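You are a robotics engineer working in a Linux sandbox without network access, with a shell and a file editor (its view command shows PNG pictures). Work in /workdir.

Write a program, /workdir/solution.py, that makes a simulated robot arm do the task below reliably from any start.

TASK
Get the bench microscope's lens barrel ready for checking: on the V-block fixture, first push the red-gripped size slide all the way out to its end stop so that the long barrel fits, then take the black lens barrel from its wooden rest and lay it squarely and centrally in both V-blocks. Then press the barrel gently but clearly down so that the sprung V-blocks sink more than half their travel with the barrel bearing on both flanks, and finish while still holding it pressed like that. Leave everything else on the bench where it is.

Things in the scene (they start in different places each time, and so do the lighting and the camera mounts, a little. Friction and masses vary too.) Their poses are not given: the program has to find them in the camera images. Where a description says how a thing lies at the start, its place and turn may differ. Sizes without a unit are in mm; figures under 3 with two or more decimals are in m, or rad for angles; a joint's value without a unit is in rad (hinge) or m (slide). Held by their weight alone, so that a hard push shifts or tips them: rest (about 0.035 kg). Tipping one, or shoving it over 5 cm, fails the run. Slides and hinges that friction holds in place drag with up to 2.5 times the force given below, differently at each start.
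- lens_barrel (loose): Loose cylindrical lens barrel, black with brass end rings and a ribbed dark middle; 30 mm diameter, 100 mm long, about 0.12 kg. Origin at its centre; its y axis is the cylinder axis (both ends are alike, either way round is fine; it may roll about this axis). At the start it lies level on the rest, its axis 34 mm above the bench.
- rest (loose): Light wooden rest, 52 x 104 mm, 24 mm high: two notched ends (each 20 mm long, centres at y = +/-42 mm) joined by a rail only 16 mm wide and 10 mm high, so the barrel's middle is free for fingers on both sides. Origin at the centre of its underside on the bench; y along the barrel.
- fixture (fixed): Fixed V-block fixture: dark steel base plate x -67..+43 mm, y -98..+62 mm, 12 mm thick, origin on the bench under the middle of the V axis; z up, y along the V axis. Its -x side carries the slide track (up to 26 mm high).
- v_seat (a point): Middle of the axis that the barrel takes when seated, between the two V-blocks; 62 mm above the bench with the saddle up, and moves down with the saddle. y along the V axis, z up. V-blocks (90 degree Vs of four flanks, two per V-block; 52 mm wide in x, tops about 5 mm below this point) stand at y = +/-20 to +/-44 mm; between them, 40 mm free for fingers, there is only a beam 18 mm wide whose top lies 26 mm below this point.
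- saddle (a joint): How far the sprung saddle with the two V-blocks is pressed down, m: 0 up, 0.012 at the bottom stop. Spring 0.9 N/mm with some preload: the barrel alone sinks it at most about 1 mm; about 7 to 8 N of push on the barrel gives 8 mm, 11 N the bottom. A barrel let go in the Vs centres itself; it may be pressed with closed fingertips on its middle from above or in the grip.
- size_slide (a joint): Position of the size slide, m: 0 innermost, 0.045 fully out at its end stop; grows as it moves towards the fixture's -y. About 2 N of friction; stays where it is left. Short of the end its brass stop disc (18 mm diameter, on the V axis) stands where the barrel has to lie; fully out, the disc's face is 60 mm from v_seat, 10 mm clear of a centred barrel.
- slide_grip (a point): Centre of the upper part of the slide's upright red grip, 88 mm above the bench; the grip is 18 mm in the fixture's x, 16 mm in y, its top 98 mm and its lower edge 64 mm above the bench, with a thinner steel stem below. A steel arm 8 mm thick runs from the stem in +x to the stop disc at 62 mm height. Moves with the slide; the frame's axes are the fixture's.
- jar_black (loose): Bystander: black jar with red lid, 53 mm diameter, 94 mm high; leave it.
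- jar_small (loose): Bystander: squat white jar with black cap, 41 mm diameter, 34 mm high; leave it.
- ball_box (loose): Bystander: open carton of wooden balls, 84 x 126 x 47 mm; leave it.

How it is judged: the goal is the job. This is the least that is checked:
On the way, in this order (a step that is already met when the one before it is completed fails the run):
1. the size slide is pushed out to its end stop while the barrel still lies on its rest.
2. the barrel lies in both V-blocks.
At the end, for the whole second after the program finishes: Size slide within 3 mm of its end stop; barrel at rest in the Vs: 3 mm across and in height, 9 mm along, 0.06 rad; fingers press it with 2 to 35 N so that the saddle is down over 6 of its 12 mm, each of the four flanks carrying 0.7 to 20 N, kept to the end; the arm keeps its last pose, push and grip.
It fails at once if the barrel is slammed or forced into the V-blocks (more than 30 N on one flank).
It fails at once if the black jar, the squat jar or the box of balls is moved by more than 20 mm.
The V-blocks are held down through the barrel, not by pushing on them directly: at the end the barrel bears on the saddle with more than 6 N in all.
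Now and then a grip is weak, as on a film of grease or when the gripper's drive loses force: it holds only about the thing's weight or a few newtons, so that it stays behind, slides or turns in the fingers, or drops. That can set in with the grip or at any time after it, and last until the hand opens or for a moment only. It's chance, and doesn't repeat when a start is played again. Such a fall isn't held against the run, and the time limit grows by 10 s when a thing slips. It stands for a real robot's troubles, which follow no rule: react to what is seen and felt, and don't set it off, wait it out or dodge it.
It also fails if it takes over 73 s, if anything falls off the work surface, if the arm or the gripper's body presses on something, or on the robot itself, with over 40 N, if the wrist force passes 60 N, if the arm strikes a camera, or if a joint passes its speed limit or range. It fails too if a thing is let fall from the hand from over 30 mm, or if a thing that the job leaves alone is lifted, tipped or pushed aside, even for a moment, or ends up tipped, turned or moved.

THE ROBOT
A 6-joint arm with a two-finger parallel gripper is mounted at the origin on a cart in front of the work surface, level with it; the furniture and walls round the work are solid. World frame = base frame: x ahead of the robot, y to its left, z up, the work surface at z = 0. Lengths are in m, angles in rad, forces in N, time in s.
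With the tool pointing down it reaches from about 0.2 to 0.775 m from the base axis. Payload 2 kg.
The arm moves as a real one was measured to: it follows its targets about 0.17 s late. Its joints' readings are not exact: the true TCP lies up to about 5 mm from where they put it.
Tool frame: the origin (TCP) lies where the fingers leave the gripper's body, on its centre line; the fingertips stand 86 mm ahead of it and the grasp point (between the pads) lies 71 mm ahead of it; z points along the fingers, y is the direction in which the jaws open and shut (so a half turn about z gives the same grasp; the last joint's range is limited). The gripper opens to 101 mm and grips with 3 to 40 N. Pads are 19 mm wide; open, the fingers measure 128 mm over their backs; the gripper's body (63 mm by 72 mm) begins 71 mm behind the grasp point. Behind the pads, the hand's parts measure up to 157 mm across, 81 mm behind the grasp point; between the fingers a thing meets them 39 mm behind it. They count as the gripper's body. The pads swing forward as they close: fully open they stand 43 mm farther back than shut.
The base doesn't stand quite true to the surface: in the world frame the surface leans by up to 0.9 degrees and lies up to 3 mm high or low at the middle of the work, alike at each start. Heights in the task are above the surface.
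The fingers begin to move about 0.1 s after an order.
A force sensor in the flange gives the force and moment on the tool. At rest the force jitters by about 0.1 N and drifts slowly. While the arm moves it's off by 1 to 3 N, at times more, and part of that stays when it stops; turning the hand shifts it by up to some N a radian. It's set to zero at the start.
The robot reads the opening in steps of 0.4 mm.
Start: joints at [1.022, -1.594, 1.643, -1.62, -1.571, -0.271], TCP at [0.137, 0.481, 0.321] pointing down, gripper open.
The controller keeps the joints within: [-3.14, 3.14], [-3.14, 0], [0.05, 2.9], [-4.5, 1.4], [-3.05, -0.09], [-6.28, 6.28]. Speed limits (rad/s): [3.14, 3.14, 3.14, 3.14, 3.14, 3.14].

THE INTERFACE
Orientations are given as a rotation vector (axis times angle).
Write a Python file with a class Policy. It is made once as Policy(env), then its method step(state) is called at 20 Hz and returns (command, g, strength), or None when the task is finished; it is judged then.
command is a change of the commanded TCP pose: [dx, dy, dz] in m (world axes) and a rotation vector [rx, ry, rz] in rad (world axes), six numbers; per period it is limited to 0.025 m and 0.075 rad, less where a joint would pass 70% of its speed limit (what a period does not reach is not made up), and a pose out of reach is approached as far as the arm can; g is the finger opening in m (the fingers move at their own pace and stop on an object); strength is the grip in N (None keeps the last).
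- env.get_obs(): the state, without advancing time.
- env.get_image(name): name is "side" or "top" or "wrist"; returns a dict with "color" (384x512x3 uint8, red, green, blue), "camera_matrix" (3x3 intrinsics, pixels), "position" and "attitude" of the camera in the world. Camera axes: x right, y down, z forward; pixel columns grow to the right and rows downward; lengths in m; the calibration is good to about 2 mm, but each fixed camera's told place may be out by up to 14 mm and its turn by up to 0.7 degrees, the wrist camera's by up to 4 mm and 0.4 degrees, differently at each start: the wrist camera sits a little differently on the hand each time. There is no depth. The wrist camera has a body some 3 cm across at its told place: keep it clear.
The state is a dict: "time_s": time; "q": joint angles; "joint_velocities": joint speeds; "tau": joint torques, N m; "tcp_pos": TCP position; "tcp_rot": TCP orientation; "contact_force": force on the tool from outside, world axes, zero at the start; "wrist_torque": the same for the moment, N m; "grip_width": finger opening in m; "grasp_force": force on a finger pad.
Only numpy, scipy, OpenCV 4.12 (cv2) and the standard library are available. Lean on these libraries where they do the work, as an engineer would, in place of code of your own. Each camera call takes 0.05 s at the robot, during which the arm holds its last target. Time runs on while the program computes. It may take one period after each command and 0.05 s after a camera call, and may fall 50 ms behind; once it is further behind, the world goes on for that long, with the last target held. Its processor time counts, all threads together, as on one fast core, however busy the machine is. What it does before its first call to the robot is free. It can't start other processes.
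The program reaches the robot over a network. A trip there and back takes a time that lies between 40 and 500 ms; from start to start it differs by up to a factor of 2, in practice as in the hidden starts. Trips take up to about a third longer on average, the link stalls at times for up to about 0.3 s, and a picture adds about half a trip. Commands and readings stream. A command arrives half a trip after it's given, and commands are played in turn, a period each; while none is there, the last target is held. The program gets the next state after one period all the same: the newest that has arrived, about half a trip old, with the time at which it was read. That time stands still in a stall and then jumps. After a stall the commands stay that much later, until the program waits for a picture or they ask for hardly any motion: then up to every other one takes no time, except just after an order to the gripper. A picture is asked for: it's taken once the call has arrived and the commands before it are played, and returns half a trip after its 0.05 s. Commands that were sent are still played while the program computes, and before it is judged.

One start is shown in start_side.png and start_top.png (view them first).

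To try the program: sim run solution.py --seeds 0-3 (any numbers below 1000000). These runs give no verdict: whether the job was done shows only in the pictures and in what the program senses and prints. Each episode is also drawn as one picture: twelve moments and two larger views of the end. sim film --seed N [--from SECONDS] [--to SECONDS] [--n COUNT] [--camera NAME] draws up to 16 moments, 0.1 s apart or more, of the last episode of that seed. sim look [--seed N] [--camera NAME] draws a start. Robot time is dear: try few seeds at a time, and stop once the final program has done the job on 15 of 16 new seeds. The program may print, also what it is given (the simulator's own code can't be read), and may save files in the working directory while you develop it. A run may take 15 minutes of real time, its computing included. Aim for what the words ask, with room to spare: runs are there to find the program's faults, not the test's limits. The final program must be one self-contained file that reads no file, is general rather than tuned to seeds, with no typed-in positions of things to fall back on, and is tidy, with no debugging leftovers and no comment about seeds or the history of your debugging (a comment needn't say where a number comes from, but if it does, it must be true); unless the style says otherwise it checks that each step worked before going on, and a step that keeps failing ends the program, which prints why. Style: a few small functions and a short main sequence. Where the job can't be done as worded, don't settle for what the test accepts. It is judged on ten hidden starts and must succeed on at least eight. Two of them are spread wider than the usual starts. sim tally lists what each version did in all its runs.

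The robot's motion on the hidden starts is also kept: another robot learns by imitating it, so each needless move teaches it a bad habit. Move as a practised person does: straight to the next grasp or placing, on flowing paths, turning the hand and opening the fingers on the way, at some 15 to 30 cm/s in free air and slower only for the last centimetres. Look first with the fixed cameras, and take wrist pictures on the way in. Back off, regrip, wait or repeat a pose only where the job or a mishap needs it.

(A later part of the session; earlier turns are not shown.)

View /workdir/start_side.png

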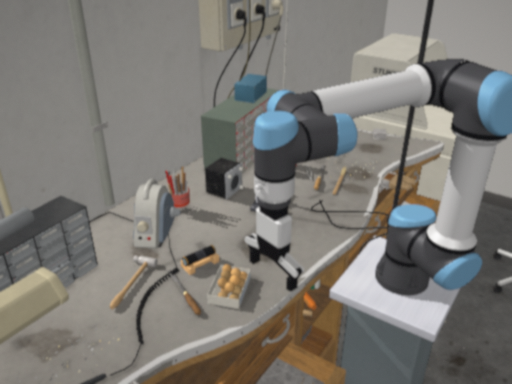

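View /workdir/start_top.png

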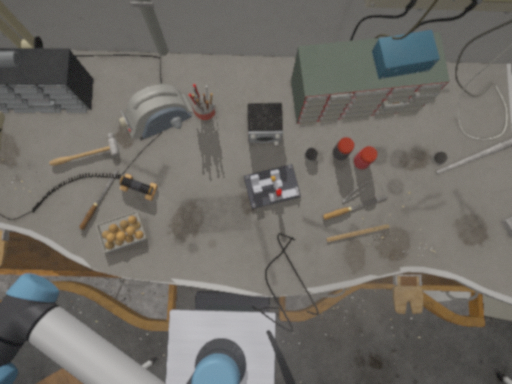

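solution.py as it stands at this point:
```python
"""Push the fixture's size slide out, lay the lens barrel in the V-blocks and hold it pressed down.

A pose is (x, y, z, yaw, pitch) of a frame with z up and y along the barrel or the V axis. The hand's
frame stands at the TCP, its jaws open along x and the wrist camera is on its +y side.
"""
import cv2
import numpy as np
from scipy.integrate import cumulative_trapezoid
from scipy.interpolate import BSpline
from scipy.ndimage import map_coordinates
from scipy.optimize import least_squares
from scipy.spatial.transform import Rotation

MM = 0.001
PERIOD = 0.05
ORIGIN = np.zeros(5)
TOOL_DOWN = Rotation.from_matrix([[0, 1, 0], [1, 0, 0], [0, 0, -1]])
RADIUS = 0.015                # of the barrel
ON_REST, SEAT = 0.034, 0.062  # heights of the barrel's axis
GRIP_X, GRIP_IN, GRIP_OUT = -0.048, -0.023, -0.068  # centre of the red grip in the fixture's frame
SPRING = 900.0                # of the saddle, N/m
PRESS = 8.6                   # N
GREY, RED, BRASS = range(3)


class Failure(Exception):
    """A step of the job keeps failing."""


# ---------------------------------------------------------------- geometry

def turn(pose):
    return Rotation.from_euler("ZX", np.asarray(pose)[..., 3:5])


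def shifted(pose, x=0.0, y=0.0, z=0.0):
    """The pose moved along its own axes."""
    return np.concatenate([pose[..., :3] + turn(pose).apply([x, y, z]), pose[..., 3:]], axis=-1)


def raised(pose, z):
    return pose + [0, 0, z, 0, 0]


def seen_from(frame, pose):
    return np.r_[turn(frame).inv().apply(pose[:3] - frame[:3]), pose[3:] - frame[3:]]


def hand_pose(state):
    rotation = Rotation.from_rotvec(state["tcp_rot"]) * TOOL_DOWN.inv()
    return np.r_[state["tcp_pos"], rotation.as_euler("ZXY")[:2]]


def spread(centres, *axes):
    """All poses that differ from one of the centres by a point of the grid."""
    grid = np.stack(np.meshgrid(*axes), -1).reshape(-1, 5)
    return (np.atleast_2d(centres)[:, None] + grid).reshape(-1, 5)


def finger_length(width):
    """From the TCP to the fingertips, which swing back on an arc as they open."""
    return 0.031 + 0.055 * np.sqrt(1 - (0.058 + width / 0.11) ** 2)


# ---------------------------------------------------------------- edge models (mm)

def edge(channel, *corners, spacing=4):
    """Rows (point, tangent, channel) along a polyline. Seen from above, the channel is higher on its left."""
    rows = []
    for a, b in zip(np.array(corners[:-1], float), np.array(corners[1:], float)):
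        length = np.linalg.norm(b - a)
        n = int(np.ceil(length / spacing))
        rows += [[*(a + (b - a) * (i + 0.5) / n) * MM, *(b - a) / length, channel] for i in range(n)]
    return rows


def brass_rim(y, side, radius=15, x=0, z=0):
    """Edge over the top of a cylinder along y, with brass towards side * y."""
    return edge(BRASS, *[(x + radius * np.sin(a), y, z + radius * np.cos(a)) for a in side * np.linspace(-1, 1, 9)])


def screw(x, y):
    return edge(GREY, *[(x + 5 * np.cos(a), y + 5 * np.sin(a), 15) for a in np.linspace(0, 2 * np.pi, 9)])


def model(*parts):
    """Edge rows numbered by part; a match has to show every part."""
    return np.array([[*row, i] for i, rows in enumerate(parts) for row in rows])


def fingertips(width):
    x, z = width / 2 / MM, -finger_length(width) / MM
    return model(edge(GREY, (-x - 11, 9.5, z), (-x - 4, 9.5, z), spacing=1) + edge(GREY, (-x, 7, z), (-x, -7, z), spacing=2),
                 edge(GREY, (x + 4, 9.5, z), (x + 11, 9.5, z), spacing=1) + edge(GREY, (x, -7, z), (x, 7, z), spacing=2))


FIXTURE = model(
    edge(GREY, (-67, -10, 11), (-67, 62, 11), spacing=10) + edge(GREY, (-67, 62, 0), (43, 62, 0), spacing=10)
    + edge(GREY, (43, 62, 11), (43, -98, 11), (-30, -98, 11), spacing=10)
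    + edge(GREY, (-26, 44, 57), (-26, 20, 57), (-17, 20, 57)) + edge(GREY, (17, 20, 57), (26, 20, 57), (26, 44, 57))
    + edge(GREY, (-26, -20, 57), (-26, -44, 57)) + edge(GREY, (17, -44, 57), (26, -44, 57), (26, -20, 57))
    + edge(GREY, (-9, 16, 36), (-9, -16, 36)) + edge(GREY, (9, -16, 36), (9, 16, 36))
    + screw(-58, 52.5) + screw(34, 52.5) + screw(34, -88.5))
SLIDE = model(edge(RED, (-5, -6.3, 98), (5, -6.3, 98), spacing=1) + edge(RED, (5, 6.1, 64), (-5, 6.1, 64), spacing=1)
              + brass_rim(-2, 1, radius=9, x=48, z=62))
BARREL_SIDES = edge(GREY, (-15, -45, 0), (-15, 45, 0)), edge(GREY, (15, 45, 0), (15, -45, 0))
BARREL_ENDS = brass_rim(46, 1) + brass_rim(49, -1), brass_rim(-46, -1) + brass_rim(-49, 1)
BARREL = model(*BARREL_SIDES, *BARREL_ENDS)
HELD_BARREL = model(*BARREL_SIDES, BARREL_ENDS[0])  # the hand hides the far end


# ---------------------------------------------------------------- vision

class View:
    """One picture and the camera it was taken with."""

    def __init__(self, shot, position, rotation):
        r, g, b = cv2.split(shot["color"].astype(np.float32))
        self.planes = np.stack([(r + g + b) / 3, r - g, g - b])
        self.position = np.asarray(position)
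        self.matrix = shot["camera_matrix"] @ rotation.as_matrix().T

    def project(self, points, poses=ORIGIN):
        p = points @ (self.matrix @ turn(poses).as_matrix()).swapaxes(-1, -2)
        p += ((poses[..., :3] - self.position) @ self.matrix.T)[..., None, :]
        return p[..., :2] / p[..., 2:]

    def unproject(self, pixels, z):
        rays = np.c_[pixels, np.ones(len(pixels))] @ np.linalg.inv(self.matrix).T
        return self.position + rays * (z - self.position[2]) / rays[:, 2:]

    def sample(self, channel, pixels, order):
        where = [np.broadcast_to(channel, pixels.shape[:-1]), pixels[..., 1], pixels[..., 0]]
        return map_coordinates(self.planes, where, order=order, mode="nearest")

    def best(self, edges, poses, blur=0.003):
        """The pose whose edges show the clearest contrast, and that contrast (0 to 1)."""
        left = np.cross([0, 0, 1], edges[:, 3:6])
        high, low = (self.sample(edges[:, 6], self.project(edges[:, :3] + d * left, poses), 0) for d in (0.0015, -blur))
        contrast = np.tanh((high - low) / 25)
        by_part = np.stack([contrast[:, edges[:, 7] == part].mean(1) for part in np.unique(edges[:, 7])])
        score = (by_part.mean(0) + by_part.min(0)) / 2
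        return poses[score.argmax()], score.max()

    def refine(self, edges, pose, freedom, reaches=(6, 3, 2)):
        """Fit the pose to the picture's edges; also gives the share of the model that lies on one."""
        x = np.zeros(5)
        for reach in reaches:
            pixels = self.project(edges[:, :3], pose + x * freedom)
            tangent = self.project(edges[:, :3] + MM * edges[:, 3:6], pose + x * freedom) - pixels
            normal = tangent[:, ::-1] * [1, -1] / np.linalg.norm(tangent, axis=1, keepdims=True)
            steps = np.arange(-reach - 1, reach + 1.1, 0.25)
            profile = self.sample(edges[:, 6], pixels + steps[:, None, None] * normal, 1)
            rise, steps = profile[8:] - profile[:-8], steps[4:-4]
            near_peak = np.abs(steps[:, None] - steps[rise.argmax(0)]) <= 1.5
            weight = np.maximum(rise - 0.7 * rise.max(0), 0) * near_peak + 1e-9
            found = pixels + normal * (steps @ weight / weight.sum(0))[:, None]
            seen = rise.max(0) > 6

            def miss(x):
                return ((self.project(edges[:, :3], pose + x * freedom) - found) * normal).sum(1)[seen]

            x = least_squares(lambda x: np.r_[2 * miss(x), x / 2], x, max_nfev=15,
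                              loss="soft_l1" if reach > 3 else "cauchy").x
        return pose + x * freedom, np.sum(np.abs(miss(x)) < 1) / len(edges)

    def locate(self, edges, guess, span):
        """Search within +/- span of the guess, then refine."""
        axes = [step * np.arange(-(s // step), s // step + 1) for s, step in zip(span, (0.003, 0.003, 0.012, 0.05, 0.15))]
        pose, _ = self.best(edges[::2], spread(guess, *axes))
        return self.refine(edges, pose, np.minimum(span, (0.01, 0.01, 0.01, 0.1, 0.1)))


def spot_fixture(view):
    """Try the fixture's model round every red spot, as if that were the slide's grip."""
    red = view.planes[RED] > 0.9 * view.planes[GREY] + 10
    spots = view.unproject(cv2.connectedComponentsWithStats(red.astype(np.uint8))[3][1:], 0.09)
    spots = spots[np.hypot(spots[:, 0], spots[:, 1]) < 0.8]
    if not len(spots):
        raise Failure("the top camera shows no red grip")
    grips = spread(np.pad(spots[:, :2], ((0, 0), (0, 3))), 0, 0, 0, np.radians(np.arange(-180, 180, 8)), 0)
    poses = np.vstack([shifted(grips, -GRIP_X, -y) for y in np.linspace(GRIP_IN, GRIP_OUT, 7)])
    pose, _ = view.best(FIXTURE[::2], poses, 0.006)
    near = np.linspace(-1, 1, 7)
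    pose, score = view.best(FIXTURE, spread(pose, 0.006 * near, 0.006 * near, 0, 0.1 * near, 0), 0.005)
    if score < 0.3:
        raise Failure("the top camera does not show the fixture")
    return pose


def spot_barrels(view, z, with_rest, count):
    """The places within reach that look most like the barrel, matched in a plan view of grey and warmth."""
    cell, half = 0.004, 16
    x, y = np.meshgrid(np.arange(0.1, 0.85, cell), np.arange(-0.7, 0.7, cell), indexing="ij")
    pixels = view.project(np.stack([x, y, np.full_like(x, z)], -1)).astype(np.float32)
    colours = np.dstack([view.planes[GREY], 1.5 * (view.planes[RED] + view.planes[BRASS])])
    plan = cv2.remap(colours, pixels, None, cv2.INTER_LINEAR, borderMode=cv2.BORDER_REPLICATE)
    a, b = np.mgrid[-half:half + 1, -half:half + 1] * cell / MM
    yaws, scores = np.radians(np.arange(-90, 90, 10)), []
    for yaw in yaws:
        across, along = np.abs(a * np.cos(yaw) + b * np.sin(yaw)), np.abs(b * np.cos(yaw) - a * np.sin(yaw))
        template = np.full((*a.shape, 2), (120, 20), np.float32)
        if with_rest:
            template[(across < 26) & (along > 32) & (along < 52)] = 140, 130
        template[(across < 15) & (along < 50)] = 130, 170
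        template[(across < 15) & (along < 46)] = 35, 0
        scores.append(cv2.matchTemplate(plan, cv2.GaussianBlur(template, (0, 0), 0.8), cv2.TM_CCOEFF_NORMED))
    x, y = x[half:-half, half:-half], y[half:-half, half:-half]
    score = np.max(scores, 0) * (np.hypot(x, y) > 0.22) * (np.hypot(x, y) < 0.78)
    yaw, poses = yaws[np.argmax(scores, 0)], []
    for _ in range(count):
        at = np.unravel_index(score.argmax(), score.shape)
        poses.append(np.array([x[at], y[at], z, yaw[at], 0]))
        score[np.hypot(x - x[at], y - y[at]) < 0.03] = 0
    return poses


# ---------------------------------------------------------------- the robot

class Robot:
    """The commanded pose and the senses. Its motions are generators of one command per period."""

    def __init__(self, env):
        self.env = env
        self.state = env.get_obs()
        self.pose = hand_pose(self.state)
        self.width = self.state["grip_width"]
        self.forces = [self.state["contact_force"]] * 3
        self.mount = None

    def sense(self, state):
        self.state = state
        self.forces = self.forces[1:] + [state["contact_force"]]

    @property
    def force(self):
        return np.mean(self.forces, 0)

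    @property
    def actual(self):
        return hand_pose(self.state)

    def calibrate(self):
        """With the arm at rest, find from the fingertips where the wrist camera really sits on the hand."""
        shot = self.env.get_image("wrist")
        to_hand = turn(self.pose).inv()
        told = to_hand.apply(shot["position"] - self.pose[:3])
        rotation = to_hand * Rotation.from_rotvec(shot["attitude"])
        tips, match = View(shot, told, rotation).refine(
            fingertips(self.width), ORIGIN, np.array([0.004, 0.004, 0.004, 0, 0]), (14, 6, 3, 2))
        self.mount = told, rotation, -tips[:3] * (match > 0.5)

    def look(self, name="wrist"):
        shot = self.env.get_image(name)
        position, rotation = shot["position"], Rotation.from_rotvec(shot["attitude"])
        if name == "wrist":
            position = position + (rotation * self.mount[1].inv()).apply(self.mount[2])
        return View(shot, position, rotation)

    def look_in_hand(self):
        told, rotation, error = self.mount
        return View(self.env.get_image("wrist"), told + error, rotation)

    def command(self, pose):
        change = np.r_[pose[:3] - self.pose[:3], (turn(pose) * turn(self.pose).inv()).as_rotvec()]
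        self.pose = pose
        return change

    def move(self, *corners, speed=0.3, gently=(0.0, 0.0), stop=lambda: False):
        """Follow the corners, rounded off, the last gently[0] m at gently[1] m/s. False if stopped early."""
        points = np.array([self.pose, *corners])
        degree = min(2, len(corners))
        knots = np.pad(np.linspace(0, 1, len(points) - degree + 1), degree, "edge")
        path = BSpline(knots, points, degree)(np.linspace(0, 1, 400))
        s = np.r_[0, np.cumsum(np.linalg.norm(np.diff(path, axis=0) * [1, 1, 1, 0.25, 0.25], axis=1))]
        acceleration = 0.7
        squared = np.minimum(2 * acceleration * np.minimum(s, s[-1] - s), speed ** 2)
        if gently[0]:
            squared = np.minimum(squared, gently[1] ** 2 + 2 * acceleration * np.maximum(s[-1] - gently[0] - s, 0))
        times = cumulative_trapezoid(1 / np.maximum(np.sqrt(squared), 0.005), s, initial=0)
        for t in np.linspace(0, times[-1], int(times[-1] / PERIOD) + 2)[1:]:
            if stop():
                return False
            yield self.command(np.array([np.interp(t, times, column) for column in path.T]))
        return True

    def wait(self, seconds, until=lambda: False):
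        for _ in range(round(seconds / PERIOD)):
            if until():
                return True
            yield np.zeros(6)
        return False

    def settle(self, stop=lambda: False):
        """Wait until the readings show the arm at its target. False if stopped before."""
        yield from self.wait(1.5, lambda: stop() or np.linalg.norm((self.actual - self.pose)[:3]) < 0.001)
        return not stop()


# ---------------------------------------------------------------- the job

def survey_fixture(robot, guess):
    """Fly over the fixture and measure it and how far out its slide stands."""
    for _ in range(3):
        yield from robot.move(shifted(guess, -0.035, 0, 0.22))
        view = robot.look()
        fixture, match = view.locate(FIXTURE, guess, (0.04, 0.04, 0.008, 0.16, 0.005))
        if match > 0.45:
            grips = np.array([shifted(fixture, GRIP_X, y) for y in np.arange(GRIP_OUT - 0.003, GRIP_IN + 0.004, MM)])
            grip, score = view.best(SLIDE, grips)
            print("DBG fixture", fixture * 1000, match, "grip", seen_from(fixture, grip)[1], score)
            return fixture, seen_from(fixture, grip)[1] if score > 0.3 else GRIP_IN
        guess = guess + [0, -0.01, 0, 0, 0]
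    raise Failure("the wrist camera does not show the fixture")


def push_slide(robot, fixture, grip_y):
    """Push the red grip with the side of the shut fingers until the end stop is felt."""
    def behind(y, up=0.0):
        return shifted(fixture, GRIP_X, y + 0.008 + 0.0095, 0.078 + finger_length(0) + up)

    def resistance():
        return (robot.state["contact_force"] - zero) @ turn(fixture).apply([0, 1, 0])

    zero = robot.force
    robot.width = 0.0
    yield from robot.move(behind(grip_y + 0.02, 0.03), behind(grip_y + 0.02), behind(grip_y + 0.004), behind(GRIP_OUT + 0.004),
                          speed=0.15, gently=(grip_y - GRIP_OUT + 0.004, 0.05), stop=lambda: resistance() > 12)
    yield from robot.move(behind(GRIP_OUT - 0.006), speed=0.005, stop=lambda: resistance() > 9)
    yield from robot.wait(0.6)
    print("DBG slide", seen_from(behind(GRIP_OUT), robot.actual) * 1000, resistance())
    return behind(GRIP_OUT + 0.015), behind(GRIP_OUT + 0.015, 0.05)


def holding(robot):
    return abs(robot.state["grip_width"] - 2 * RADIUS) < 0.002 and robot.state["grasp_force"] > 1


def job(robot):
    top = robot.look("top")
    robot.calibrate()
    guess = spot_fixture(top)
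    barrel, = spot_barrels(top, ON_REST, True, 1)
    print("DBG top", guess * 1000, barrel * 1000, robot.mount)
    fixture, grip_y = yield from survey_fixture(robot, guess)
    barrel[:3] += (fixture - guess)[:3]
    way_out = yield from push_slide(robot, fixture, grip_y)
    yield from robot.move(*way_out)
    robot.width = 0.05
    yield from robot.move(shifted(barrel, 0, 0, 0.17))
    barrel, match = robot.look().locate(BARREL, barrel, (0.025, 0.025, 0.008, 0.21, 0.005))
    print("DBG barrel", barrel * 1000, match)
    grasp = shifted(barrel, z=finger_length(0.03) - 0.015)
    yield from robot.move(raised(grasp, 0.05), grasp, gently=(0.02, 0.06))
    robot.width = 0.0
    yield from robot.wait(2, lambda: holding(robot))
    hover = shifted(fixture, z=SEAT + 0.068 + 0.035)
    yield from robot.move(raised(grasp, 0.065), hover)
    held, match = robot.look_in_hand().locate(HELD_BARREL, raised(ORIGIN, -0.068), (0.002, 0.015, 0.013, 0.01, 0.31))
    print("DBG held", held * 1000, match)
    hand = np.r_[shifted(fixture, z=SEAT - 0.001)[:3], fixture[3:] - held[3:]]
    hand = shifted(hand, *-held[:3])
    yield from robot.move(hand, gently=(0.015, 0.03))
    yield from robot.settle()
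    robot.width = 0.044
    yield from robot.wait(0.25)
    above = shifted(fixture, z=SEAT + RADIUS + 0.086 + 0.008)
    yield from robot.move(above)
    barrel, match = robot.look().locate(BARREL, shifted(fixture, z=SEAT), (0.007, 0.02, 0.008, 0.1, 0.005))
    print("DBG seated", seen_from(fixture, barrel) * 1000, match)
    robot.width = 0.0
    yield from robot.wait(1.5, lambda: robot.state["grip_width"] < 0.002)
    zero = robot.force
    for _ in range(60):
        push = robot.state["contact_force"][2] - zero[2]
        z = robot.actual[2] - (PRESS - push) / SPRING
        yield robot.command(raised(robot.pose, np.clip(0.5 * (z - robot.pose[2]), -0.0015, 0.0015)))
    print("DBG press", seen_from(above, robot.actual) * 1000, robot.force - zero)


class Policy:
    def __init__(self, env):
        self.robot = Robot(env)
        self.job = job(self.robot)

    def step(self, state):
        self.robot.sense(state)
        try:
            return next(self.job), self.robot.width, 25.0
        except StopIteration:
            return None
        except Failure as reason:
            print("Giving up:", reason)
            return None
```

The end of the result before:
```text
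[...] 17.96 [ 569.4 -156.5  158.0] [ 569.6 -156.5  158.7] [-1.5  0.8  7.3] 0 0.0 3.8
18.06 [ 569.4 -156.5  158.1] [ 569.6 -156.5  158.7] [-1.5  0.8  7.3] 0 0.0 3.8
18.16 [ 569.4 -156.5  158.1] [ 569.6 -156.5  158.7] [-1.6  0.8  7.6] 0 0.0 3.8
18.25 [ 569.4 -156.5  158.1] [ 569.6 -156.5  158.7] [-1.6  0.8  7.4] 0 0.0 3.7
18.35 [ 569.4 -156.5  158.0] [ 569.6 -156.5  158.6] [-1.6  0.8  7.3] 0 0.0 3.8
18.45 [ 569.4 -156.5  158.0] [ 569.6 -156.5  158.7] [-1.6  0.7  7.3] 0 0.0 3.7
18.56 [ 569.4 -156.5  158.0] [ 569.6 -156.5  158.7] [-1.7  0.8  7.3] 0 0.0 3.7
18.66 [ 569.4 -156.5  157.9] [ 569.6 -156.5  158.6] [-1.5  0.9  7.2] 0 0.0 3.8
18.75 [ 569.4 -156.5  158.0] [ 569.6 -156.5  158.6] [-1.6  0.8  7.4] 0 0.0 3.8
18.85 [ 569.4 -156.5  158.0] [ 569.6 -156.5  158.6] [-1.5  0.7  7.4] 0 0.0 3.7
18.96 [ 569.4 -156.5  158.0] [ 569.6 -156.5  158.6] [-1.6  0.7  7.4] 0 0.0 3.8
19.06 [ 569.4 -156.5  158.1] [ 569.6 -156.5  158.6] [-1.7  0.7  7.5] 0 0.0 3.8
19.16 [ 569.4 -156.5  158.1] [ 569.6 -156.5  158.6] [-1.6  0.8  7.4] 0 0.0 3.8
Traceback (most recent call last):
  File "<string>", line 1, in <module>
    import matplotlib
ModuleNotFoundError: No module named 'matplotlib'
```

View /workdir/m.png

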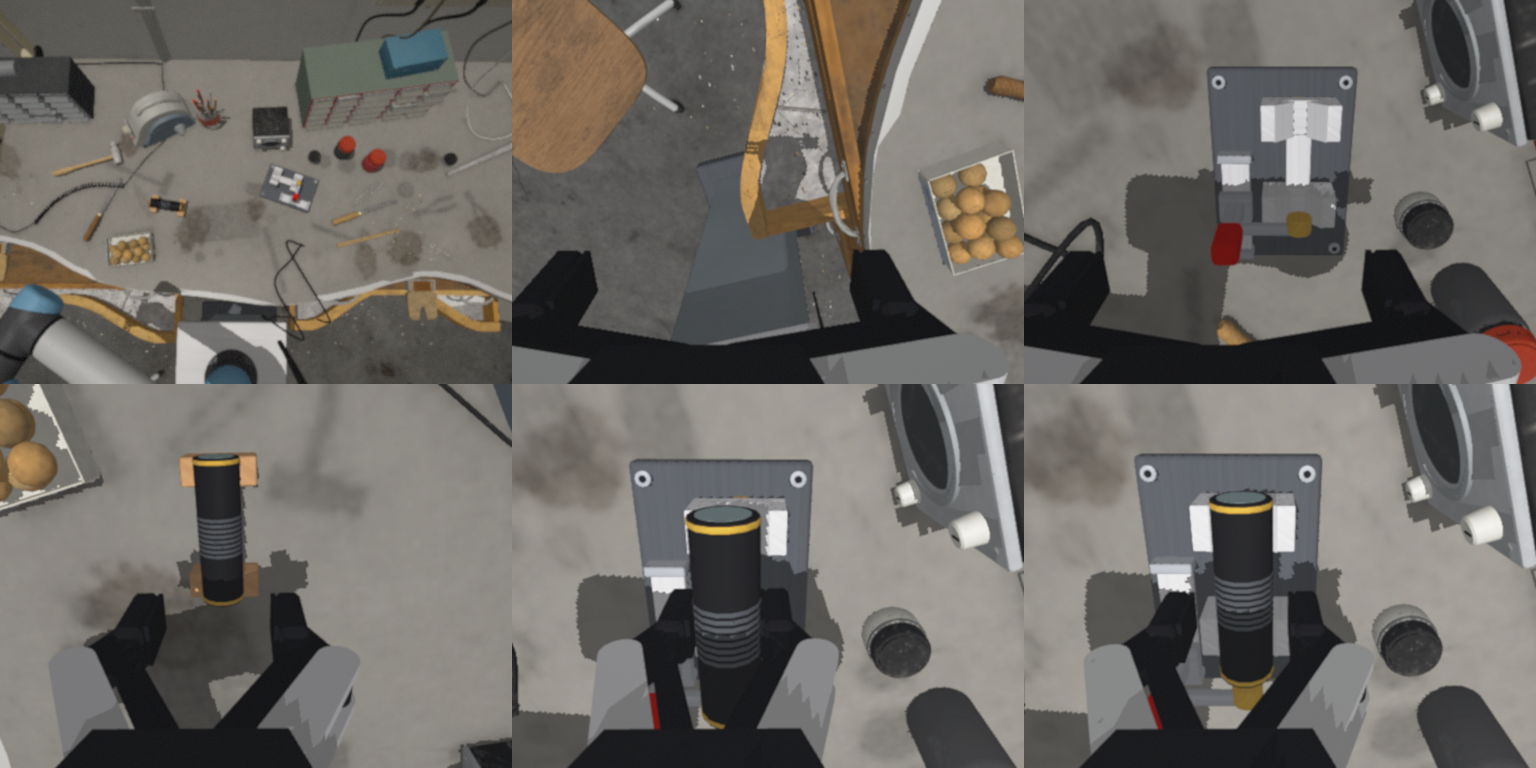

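```bash
cd /workdir; cat > t7.py <<'E'
import pickle,sys
from solution import *
np.set_printoptions(precision=1,suppress=True,linewidth=170,floatmode='fixed')
log,pics,mount=pickle.load(open('data/run_4_266658.pkl','rb'))
v=View(pics[4],mount[0]+mount[2],mount[1])
def rim(ch,y,side,r=15): return edge(ch, *[(r * np.sin(a), y, r * np.cos(a)) for a in side * np.linspace(-1, 1, 9)])
near=[edge(GREY,(-15,18,0),(-15,45,0),spacing=2),edge(GREY,(15,45,0),(15,18,0),spacing=2)]
ribs=rim(GREY,13.5,-1)+rim(GREY,-13.5,1)
for n,m in (('old',HELD_BARREL),('near',model(*near,BARREL_ENDS[0])),('ribs',model(*near,BARREL_ENDS[0],ribs))):
    p,q=v.locate(m,raised(ORIGIN,-.068),(0.002, 0.015, 0.013, 0.01, 0.31)); print(n,p*1000,q)
im=cv2.resize(pics[4]['color'][...,::-1],None,fx=4,fy=4,interpolation=cv2.INTER_CUBIC); im=(255*(im/255)**.6).astype(np.uint8)
for u in v.project(model(*BARREL_SIDES,*BARREL_ENDS,ribs)[:,:3],p): cv2.circle(im,tuple(((u+.5)*4-.5).round().astype(int)),2,(0,255,0),-1)
cv2.imwrite('m.png',im[400:1450,450:1250])
E
python3 t7.py
```

View /workdir/m.png

```text
old [ -0.4   0.0 -71.0  -4.5  30.7] 0.5967741935483871
near [ -0.1  -0.5 -68.6   0.7 -16.3] 0.9772727272727273
ribs [ -0.1  -0.5 -68.2   1.4 -20.7] 0.8833333333333333
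```

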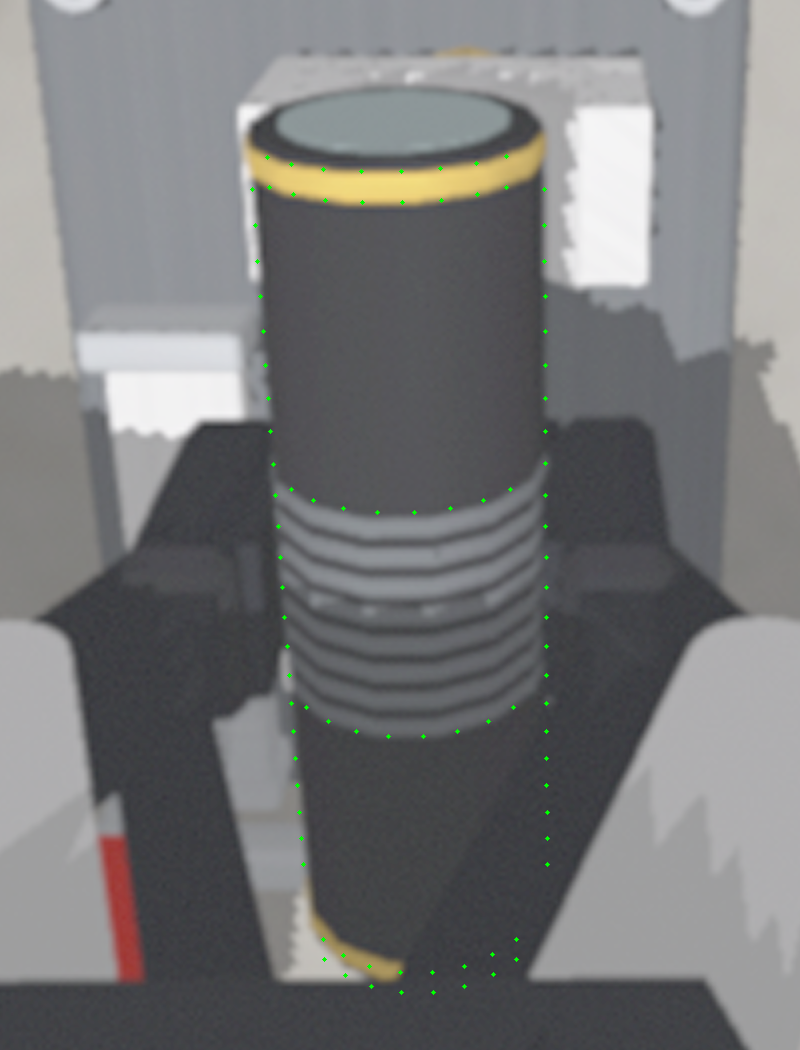

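```bash
cd /workdir; python3 - <<'E'
s=open('solution.py').read()
# models
s=s.replace('''def brass_rim(y, side, radius=15, x=0, z=0):
    """Edge over the top of a cylinder along y, with brass towards side * y."""
    return edge(BRASS, *[''','''def rim(channel, y, side, radius=15, x=0, z=0):
    """Edge over the top of a cylinder along y, with the channel higher towards side * y."""
    return edge(channel, *[''')
a=s.index('SLIDE = model'); b=s.index('# ---------------------------------------------------------------- vision')
s=s[:a]+'''SLIDE = model(edge(RED, (-5, -6.3, 98), (5, -6.3, 98), spacing=1) + edge(RED, (5, 6.1, 64), (-5, 6.1, 64), spacing=1)
              + rim(BRASS, -2, 1, radius=9, x=48, z=62))
BARREL = model(edge(GREY, (-15, -45, 0), (-15, 45, 0)), edge(GREY, (15, 45, 0), (15, -45, 0)),
               rim(BRASS, 46, 1) + rim(BRASS, 49, -1), rim(BRASS, -46, -1) + rim(BRASS, -49, 1))
HELD_BARREL = model(  # the hand hides the far end
    edge(GREY, (-15, 18, 0), (-15, 45, 0), spacing=2) + edge(GREY, (15, 45, 0), (15, 18, 0), spacing=2)
    + rim(GREY, 13.5, -1) + rim(GREY, -13.5, 1), rim(BRASS, 46, 1) + rim(BRASS, 49, -1))


'''+s[b:]
s=s.replace("x, z = width / 2 / MM, -finger_length(width) / MM","x, z = width / 2 / MM, 2 - finger_length(width) / MM")
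s=s.replace("PRESS = 8.6 ","PRESS = 9.2 ")
a=s.index('# ---------------------------------------------------------------- the job'); b=s.index('class Policy')
s=s[:a]+'''# ---------------------------------------------------------------- the job

def survey_fixture(robot, guess):
    """Fly over the fixture; gives its pose and the y of the slide's grip on it."""
    for y in (0, -0.025, 0.025):
        yield from robot.move(shifted(guess, -0.035, y, 0.22))
        view = robot.look()
        fixture, match = view.locate(FIXTURE, guess, (0.04, 0.04, 0.008, 0.16, 0.005))
        if match > 0.45:
            ys = np.arange(GRIP_OUT - 0.003, GRIP_IN + 0.004, MM)
            grip, score = view.best(SLIDE, np.array([shifted(fixture, GRIP_X, y) for y in ys]))
            print("DBG fixture", fixture * 1000, match, "grip", seen_from(fixture, grip)[1], score)
            return fixture, seen_from(fixture, grip)[1] if score > 0.4 else GRIP_IN
    raise Failure("the wrist camera does not show the fixture")


def push_slide(robot, fixture, grip_y):
    """Push the red grip with the side of the shut fingers until its end stop is felt; gives the way out."""
    def behind(y, up=0.0):
        return shifted(fixture, GRIP_X, y + 0.008 + PAD / 2, 0.078 + finger_length(0) + up)

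    def resistance():
        return (robot.force - zero) @ turn(fixture).apply([0, 1, 0])

    def still_to_go():
        return seen_from(behind(GRIP_OUT), robot.actual)[1]

    def at_stop():
        return resistance() > 9 and still_to_go() < 0.003

    zero = robot.force
    robot.width = 0.0
    start = grip_y + 0.022
    yield from robot.move(behind(start, 0.03), behind(start), behind(grip_y + 0.005), behind(GRIP_OUT - 0.001),
                          speed=0.15, gently=(start - GRIP_OUT, 0.06), stop=lambda: resistance() > 18)
    yield from robot.move(behind(GRIP_OUT - 0.008), speed=0.004, stop=lambda: at_stop() or resistance() > 18)
    print("DBG slide", still_to_go() * 1000, resistance())
    if not (yield from robot.wait(1, at_stop)):
        raise Failure(f"the slide's end stop was not felt: {resistance():.0f} N, {still_to_go() / MM:.0f} mm from it")
    return [behind(GRIP_OUT + 0.012), behind(GRIP_OUT + 0.02, 0.045)]


def measure_barrel(robot, guess, span):
    """The barrel's pose near the guess in a new wrist picture, or None."""
    barrel, match = robot.look().locate(BARREL, guess, span)
    print("DBG barrel", barrel * 1000, match, (barrel - guess) * 1000)
    return barrel if match > 0.55 else None


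def find_barrel(robot, near):
    """Look for a stray barrel from high up, then from close by until it is seen lying still."""
    robot.width = OPEN
    span = (0.012, 0.012, 0.025, 0.16, 0.31)
    for x in (0, -0.12, 0.12):
        station = np.array([near[0] + x, near[1] - 0.03, 0.32, near[3], 0])
        station[:2] *= min(1, 0.7 / np.hypot(*station[:2]))
        yield from robot.move(raised(robot.pose, max(0, 0.2 - robot.pose[2])), station)
        view = robot.look()
        fits = [view.locate(BARREL, guess, span) for guess in spot_barrels(view, ON_REST, False, 5)]
        barrel, match = max(fits, key=lambda fit: fit[1])
        print("DBG search", barrel * 1000, [round(f[1], 2) for f in fits])
        if match < 0.55:
            continue
        for _ in range(4):
            yield from robot.move(raised(barrel * [1, 1, 1, 1, 0], HOVER))
            before, barrel = barrel, measure_barrel(robot, barrel, (0.03, 0.03, 0.01, 0.16, 0.1))
            if barrel is None:
                break
            if np.hypot(*(barrel - before)[:2]) < 0.004:
                return barrel
    raise Failure("the barrel is nowhere to be seen")


def in_hand(robot):
    return abs(robot.state["grip_width"] - 2 * RADIUS) < 0.0035


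def grasp(robot, barrel, fixture):
    """Close on the barrel's middle, fingertips clear of the bench and the V-blocks. False if it isn't held."""
    lies = seen_from(fixture, barrel)
    along = np.clip(lies[1], -0.006, 0.006) - lies[1] if np.hypot(*lies[:2]) < 0.04 else 0
    depth = np.clip(lies[2] - 0.008, 0.009, 0.015)
    hand = raised(shifted(barrel, y=along) * [1, 1, 1, 1, 0], finger_length(2 * RADIUS) - depth)
    zero = robot.force
    robot.width = OPEN
    if not (yield from robot.move(raised(hand, 0.05), hand, gently=(0.02, 0.06), stop=lambda: (robot.force - zero)[2] > 8)):
        return False
    robot.width = 2 * RADIUS - 0.006
    return (yield from robot.wait(1.6, lambda: in_hand(robot) and robot.state["grasp_force"] > GRIP / 2))


def lay_in(robot, fixture):
    """Carry the barrel over and lower it into the Vs, allowing for how it sits in the hand. False if it is lost."""
    def lost():
        return not in_hand(robot)

    held = raised(ORIGIN, 0.015 - finger_length(2 * RADIUS))
    over = shifted(fixture, z=SEAT - held[2] + 0.035)
    lift = max(over[2] - robot.pose[2], 0.03)
    if not (yield from robot.move(raised(robot.pose, 0.02), raised(robot.pose, lift), over, stop=lost)):
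        return False
    seen, match = robot.look_in_hand().locate(HELD_BARREL, held, (0.001, 0.02, 0.013, 0.005, 0.46))
    print("DBG held", seen * 1000, match)
    if match > 0.5:
        held = np.clip(seen, (0, -0.007, -1, 0, -0.3), (0, 0.007, 0, 0, 0.3))
    seat = shifted(fixture, z=SEAT - 0.001)
    hand = shifted(np.r_[seat[:3], seat[3:] - held[3:]], *-held[:3])
    zero = robot.force
    yield from robot.move(hand, speed=0.1, gently=(0.015, 0.035), stop=lambda: lost() or (robot.force - zero)[2] > 7)
    yield from robot.settle()
    print("DBG laid", robot.force - zero)
    return not lost()


def let_go(robot, fixture):
    """Open, rise until shut fingertips would clear the barrel, and see how it lies."""
    robot.width = 2 * RADIUS + 0.012
    yield from robot.wait(0.2)
    yield from robot.move(shifted(fixture, z=SEAT + RADIUS + finger_length(0) + 0.01))
    return measure_barrel(robot, shifted(fixture, z=SEAT), (0.007, 0.02, 0.008, 0.1, 0.02))


def seated(barrel, fixture):
    return barrel is not None and np.all(np.abs(seen_from(shifted(fixture, z=SEAT), barrel)) < (0.003, 0.006, 0.005, 0.05, 0.08))


def press(robot, fixture):
    """Press on the barrel's middle with the shut fingertips until the saddle's spring pushes back with PRESS."""
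    robot.width = 0.0
    yield from robot.wait(0.3)
    zero = robot.force
    touch = shifted(fixture, z=SEAT + RADIUS + finger_length(0))[2]
    steady = 0
    for _ in range(round(6 / PERIOD)):
        missing = PRESS - (robot.force - zero)[2]
        # Height and force are read together, so this goal holds however late the readings are.
        goal = max(robot.actual[2] - missing / SPRING, touch - 0.015)
        yield robot.command(raised(robot.pose, np.clip(0.4 * (goal - robot.pose[2]), -0.0012, 0.0012)))
        steady = steady + 1 if abs(missing) < 0.8 else 0
        if steady == 8:
            break
    sunk = touch - robot.actual[2]
    print("DBG press", sunk * 1000, robot.force - zero)
    if steady < 8 or sunk < 0.004:
        raise Failure(f"the saddle does not give as it should: {PRESS - missing:.1f} N at {sunk / MM:.0f} mm")


def job(robot):
    top = robot.look("top")
    robot.calibrate()
    rough = spot_fixture(top)
    guess, = spot_barrels(top, ON_REST, True, 1)
    print("DBG top", rough * 1000, guess * 1000, robot.mount[0] * 1000, robot.mount[2] * 1000)

    fixture, grip_y = yield from survey_fixture(robot, rough)
    guess[:3] += (fixture - rough)[:3]  # the top camera's error is much the same at the barrel
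    way_out = yield from push_slide(robot, fixture, grip_y)

    yield from robot.move(*way_out, raised(guess, HOVER), open_to=OPEN)
    barrel = measure_barrel(robot, guess, (0.025, 0.025, 0.008, 0.21, 0.005))
    for _ in range(4):
        if barrel is None:
            barrel = yield from find_barrel(robot, robot.actual)
        if not seated(barrel, fixture):
            laid = (yield from grasp(robot, barrel, fixture)) and (yield from lay_in(robot, fixture))
            barrel = (yield from let_go(robot, fixture)) if laid else None
        if seated(barrel, fixture):
            return (yield from press(robot, fixture))
    raise Failure("the barrel could not be laid in the V-blocks")


'''+s[b:]
s=s.replace("GREY, RED, BRASS = range(3)","""GRIP = 25.0                   # N
PAD = 0.019                   # width of a finger
OPEN = 0.05                   # opening for taking the barrel
HOVER = 0.17                  # height of the TCP over the barrel for a picture
GREY, RED, BRASS = range(3)""").replace("self.robot.width, 25.0","self.robot.width, GRIP")
s=s.replace('''gently=(0.0, 0.0), stop=lambda: False):
        """Follow the corners, rounded off, the last gently[0] m at gently[1] m/s. False if stopped early."""''','''gently=(0.0, 0.0), open_to=None, stop=lambda: False):
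        """Follow the corners, rounded off, the last gently[0] m at gently[1] m/s. False if stopped early."""''')
s=s.replace('''                return False
            yield self.command(np.array([np.interp''','''                return False
            if open_to and t > times[-1] / 3:
                self.width = open_to
            yield self.command(np.array([np.interp''')
s=s.replace("np.maximum(np.sqrt(squared), 0.005)","np.maximum(np.sqrt(squared), min(speed, 0.01))")
s=s.replace('''        self.forces = [self.state["contact_force"]] * 3
''','').replace('''    def sense(self, state):
        self.state = state
        self.forces = self.forces[1:] + [state["contact_force"]]

''','').replace("return np.mean(self.forces, 0)",'return self.state["contact_force"]').replace("self.robot.sense(state)","self.robot.state = state")
a=s.index("    def settle"); b=s.index('# ---------------------------------------------------------------- the job')
s=s[:a]+'''    def settle(self):
        """Wait until the readings show the arm at its target."""
        yield from self.wait(1.5, lambda: np.linalg.norm((self.actual - self.pose)[:3]) < 0.002)


'''+s[b:]
open('solution.py','w').write(s)
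E
sed -i "s/print('saved', name)/print('saved', name, s.e.pics[1]['camera_matrix'][:2].ravel())/" hooks.txt
cat solution.py hooks.txt > dev.py; sim run dev.py --seeds 1-4
```

```text
seed 1: ran (15.87 s, 0.14 s of it while the program computed)
  peaks (forces smoothed over 0.04 s; joint_speed as a share of its limit): {'wrist_N': 15.61, 'joint_speed': 0.37}
  printed:
    DBG top [451.01 -93.86   0.   315.73   0.  ] [424.   184.    34.   349.07   0.  ] [16.74 89.72 87.3 ] [ 3.    0.33 -0.14]
    DBG fixture [ 463.53 -111.72    0.41  306.07  -10.28] 0.8706896551724138 grip -0.03099999999999998 0.99321336
    DBG slide -1.3058478128660627 9.434111442452357
    DBG barrel [435.87 168.37  33.56 316.17 -17.68] 1.0 [ -0.65   2.22  -0.84 -32.89 -17.68]
    DBG held [ -0.06  -0.43 -67.73   3.26 -34.56] 0.9
    DBG laid [-0.02  1.44  2.86]
    DBG barrel [ 463.01 -110.75   62.68  305.77  -16.21] 0.9871794871794872 [-0.32  0.36  0.28 -0.3  -5.92]
    DBG press 8.463834065451787 [-1.87  1.56  8.48]
    saved data/run_5_256689.pkl [389.96   0.   250.87   0.   389.96 185.93]
seed 2: ran (16.04 s, 0.19 s of it while the program computed)
  peaks (forces smoothed over 0.04 s; joint_speed as a share of its limit): {'wrist_N': 11.94, 'joint_speed': 0.24}
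  printed:
    DBG top [ 530.98  -31.32    0.   -282.4     0.  ] [ 488.    308.     34.   -174.53    0.  ] [16.74 89.72 87.31] [-0.39  1.7   0.96]
    DBG fixture [ 520.66  -31.67    0.75 -301.34    0.13] 0.8879310344827587 grip -0.03399999999999999 0.9971358
    DBG slide -1.6187333607648822 10.120692346701567
    DBG barrel [ 473.74  306.71   33.9  -281.61   -4.25] 0.9871794871794872 [  -3.94   -0.94   -0.85 -107.08   -4.25]
    DBG held [ -0.06  -0.74 -67.74   0.27 -24.65] 0.9
    DBG laid [-2.63  0.99  4.2 ]
    DBG barrel [ 520.02  -30.92   63.67 -297.81   -4.23] 1.0 [-0.64  0.76  0.92  3.53 -4.36]
    DBG press 7.594137155865238 [-1.87  1.45  8.9 ]
    saved data/run_7_249456.pkl [389.96   0.   250.87   0.   389.96 185.93]
seed 3: ran (15.57 s, 0.2 s of it while the program computed)
  peaks (forces smoothed over 0.04 s; joint_speed as a share of its limit): {'wrist_N': 13.08, 'joint_speed': 0.42}
  printed:
    DBG top [456.85 -87.26   0.    69.81   0.  ] [ 512.    112.     34.   -872.66    0.  ] [16.74 89.72 87.3 ] [ 0.25 -1.88 -0.97]
    DBG fixture [458.17 -74.88   0.43  46.68  -2.96] 0.9224137931034483 grip -0.03299999999999996 0.9846314
    DBG slide -1.198920504007059 9.7605617521676
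    DBG barrel [ 508.25  125.11   33.74 -868.35  -12.59] 1.0 [ -5.07   0.73  -0.7    4.32 -12.59]
    DBG held [ -0.06   0.63 -66.42  -0.13 -11.32] 0.9
    DBG laid [-0.2   2.06  2.85]
    DBG barrel [457.67 -74.59  62.32  47.14 -14.57] 0.9743589743589743 [ -0.49   0.11  -0.11   0.46 -11.6 ]
    DBG press 7.295814692681979 [-2.24  1.4   8.95]
    saved data/run_6_263867.pkl [389.96   0.   250.87   0.   389.96 185.93]
seed 4: ran (16.12 s, 0.14 s of it while the program computed)
  peaks (forces smoothed over 0.04 s; joint_speed as a share of its limit): {'wrist_N': 14.96, 'joint_speed': 0.25}
  printed:
    DBG top [ 546.97 -100.3     0.   -282.4     0.  ] [432. 196.  34.   0.   0.] [16.75 89.73 87.3 ] [ 0.3  -1.23  3.88]
    DBG fixture [ 561.52 -103.21    1.82 -300.92   -0.23] 0.9396551724137931 grip -0.03299999999999998 0.970792
    DBG slide -1.537147432050296 9.226723745808576
    DBG barrel [440.76 198.2   33.58 -67.48 -11.48] 1.0 [ -5.78   5.11  -2.24 -67.48 -11.48]
    DBG held [ -0.07  -0.04 -67.36   2.87 -20.23] 0.8666666666666667
    DBG laid [-0.14  1.54  3.81]
    DBG barrel [ 561.26 -102.9    64.44 -299.57   -2.92] 1.0 [-0.26  0.3   0.62  1.35 -2.68]
    DBG press 7.268761036424709 [-1.73  0.96  8.62]
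    saved data/run_8_260614.pkl [389.96   0.   250.87   0.   389.96 185.93]
seed 1 drawn, picture: /workdir/pics/film_7_1.png
seed 2 drawn, picture: /workdir/pics/film_7_2.png
seed 3 drawn, picture: /workdir/pics/film_7_3.png
seed 4 drawn, picture: /workdir/pics/film_7_4.png
4 run
```

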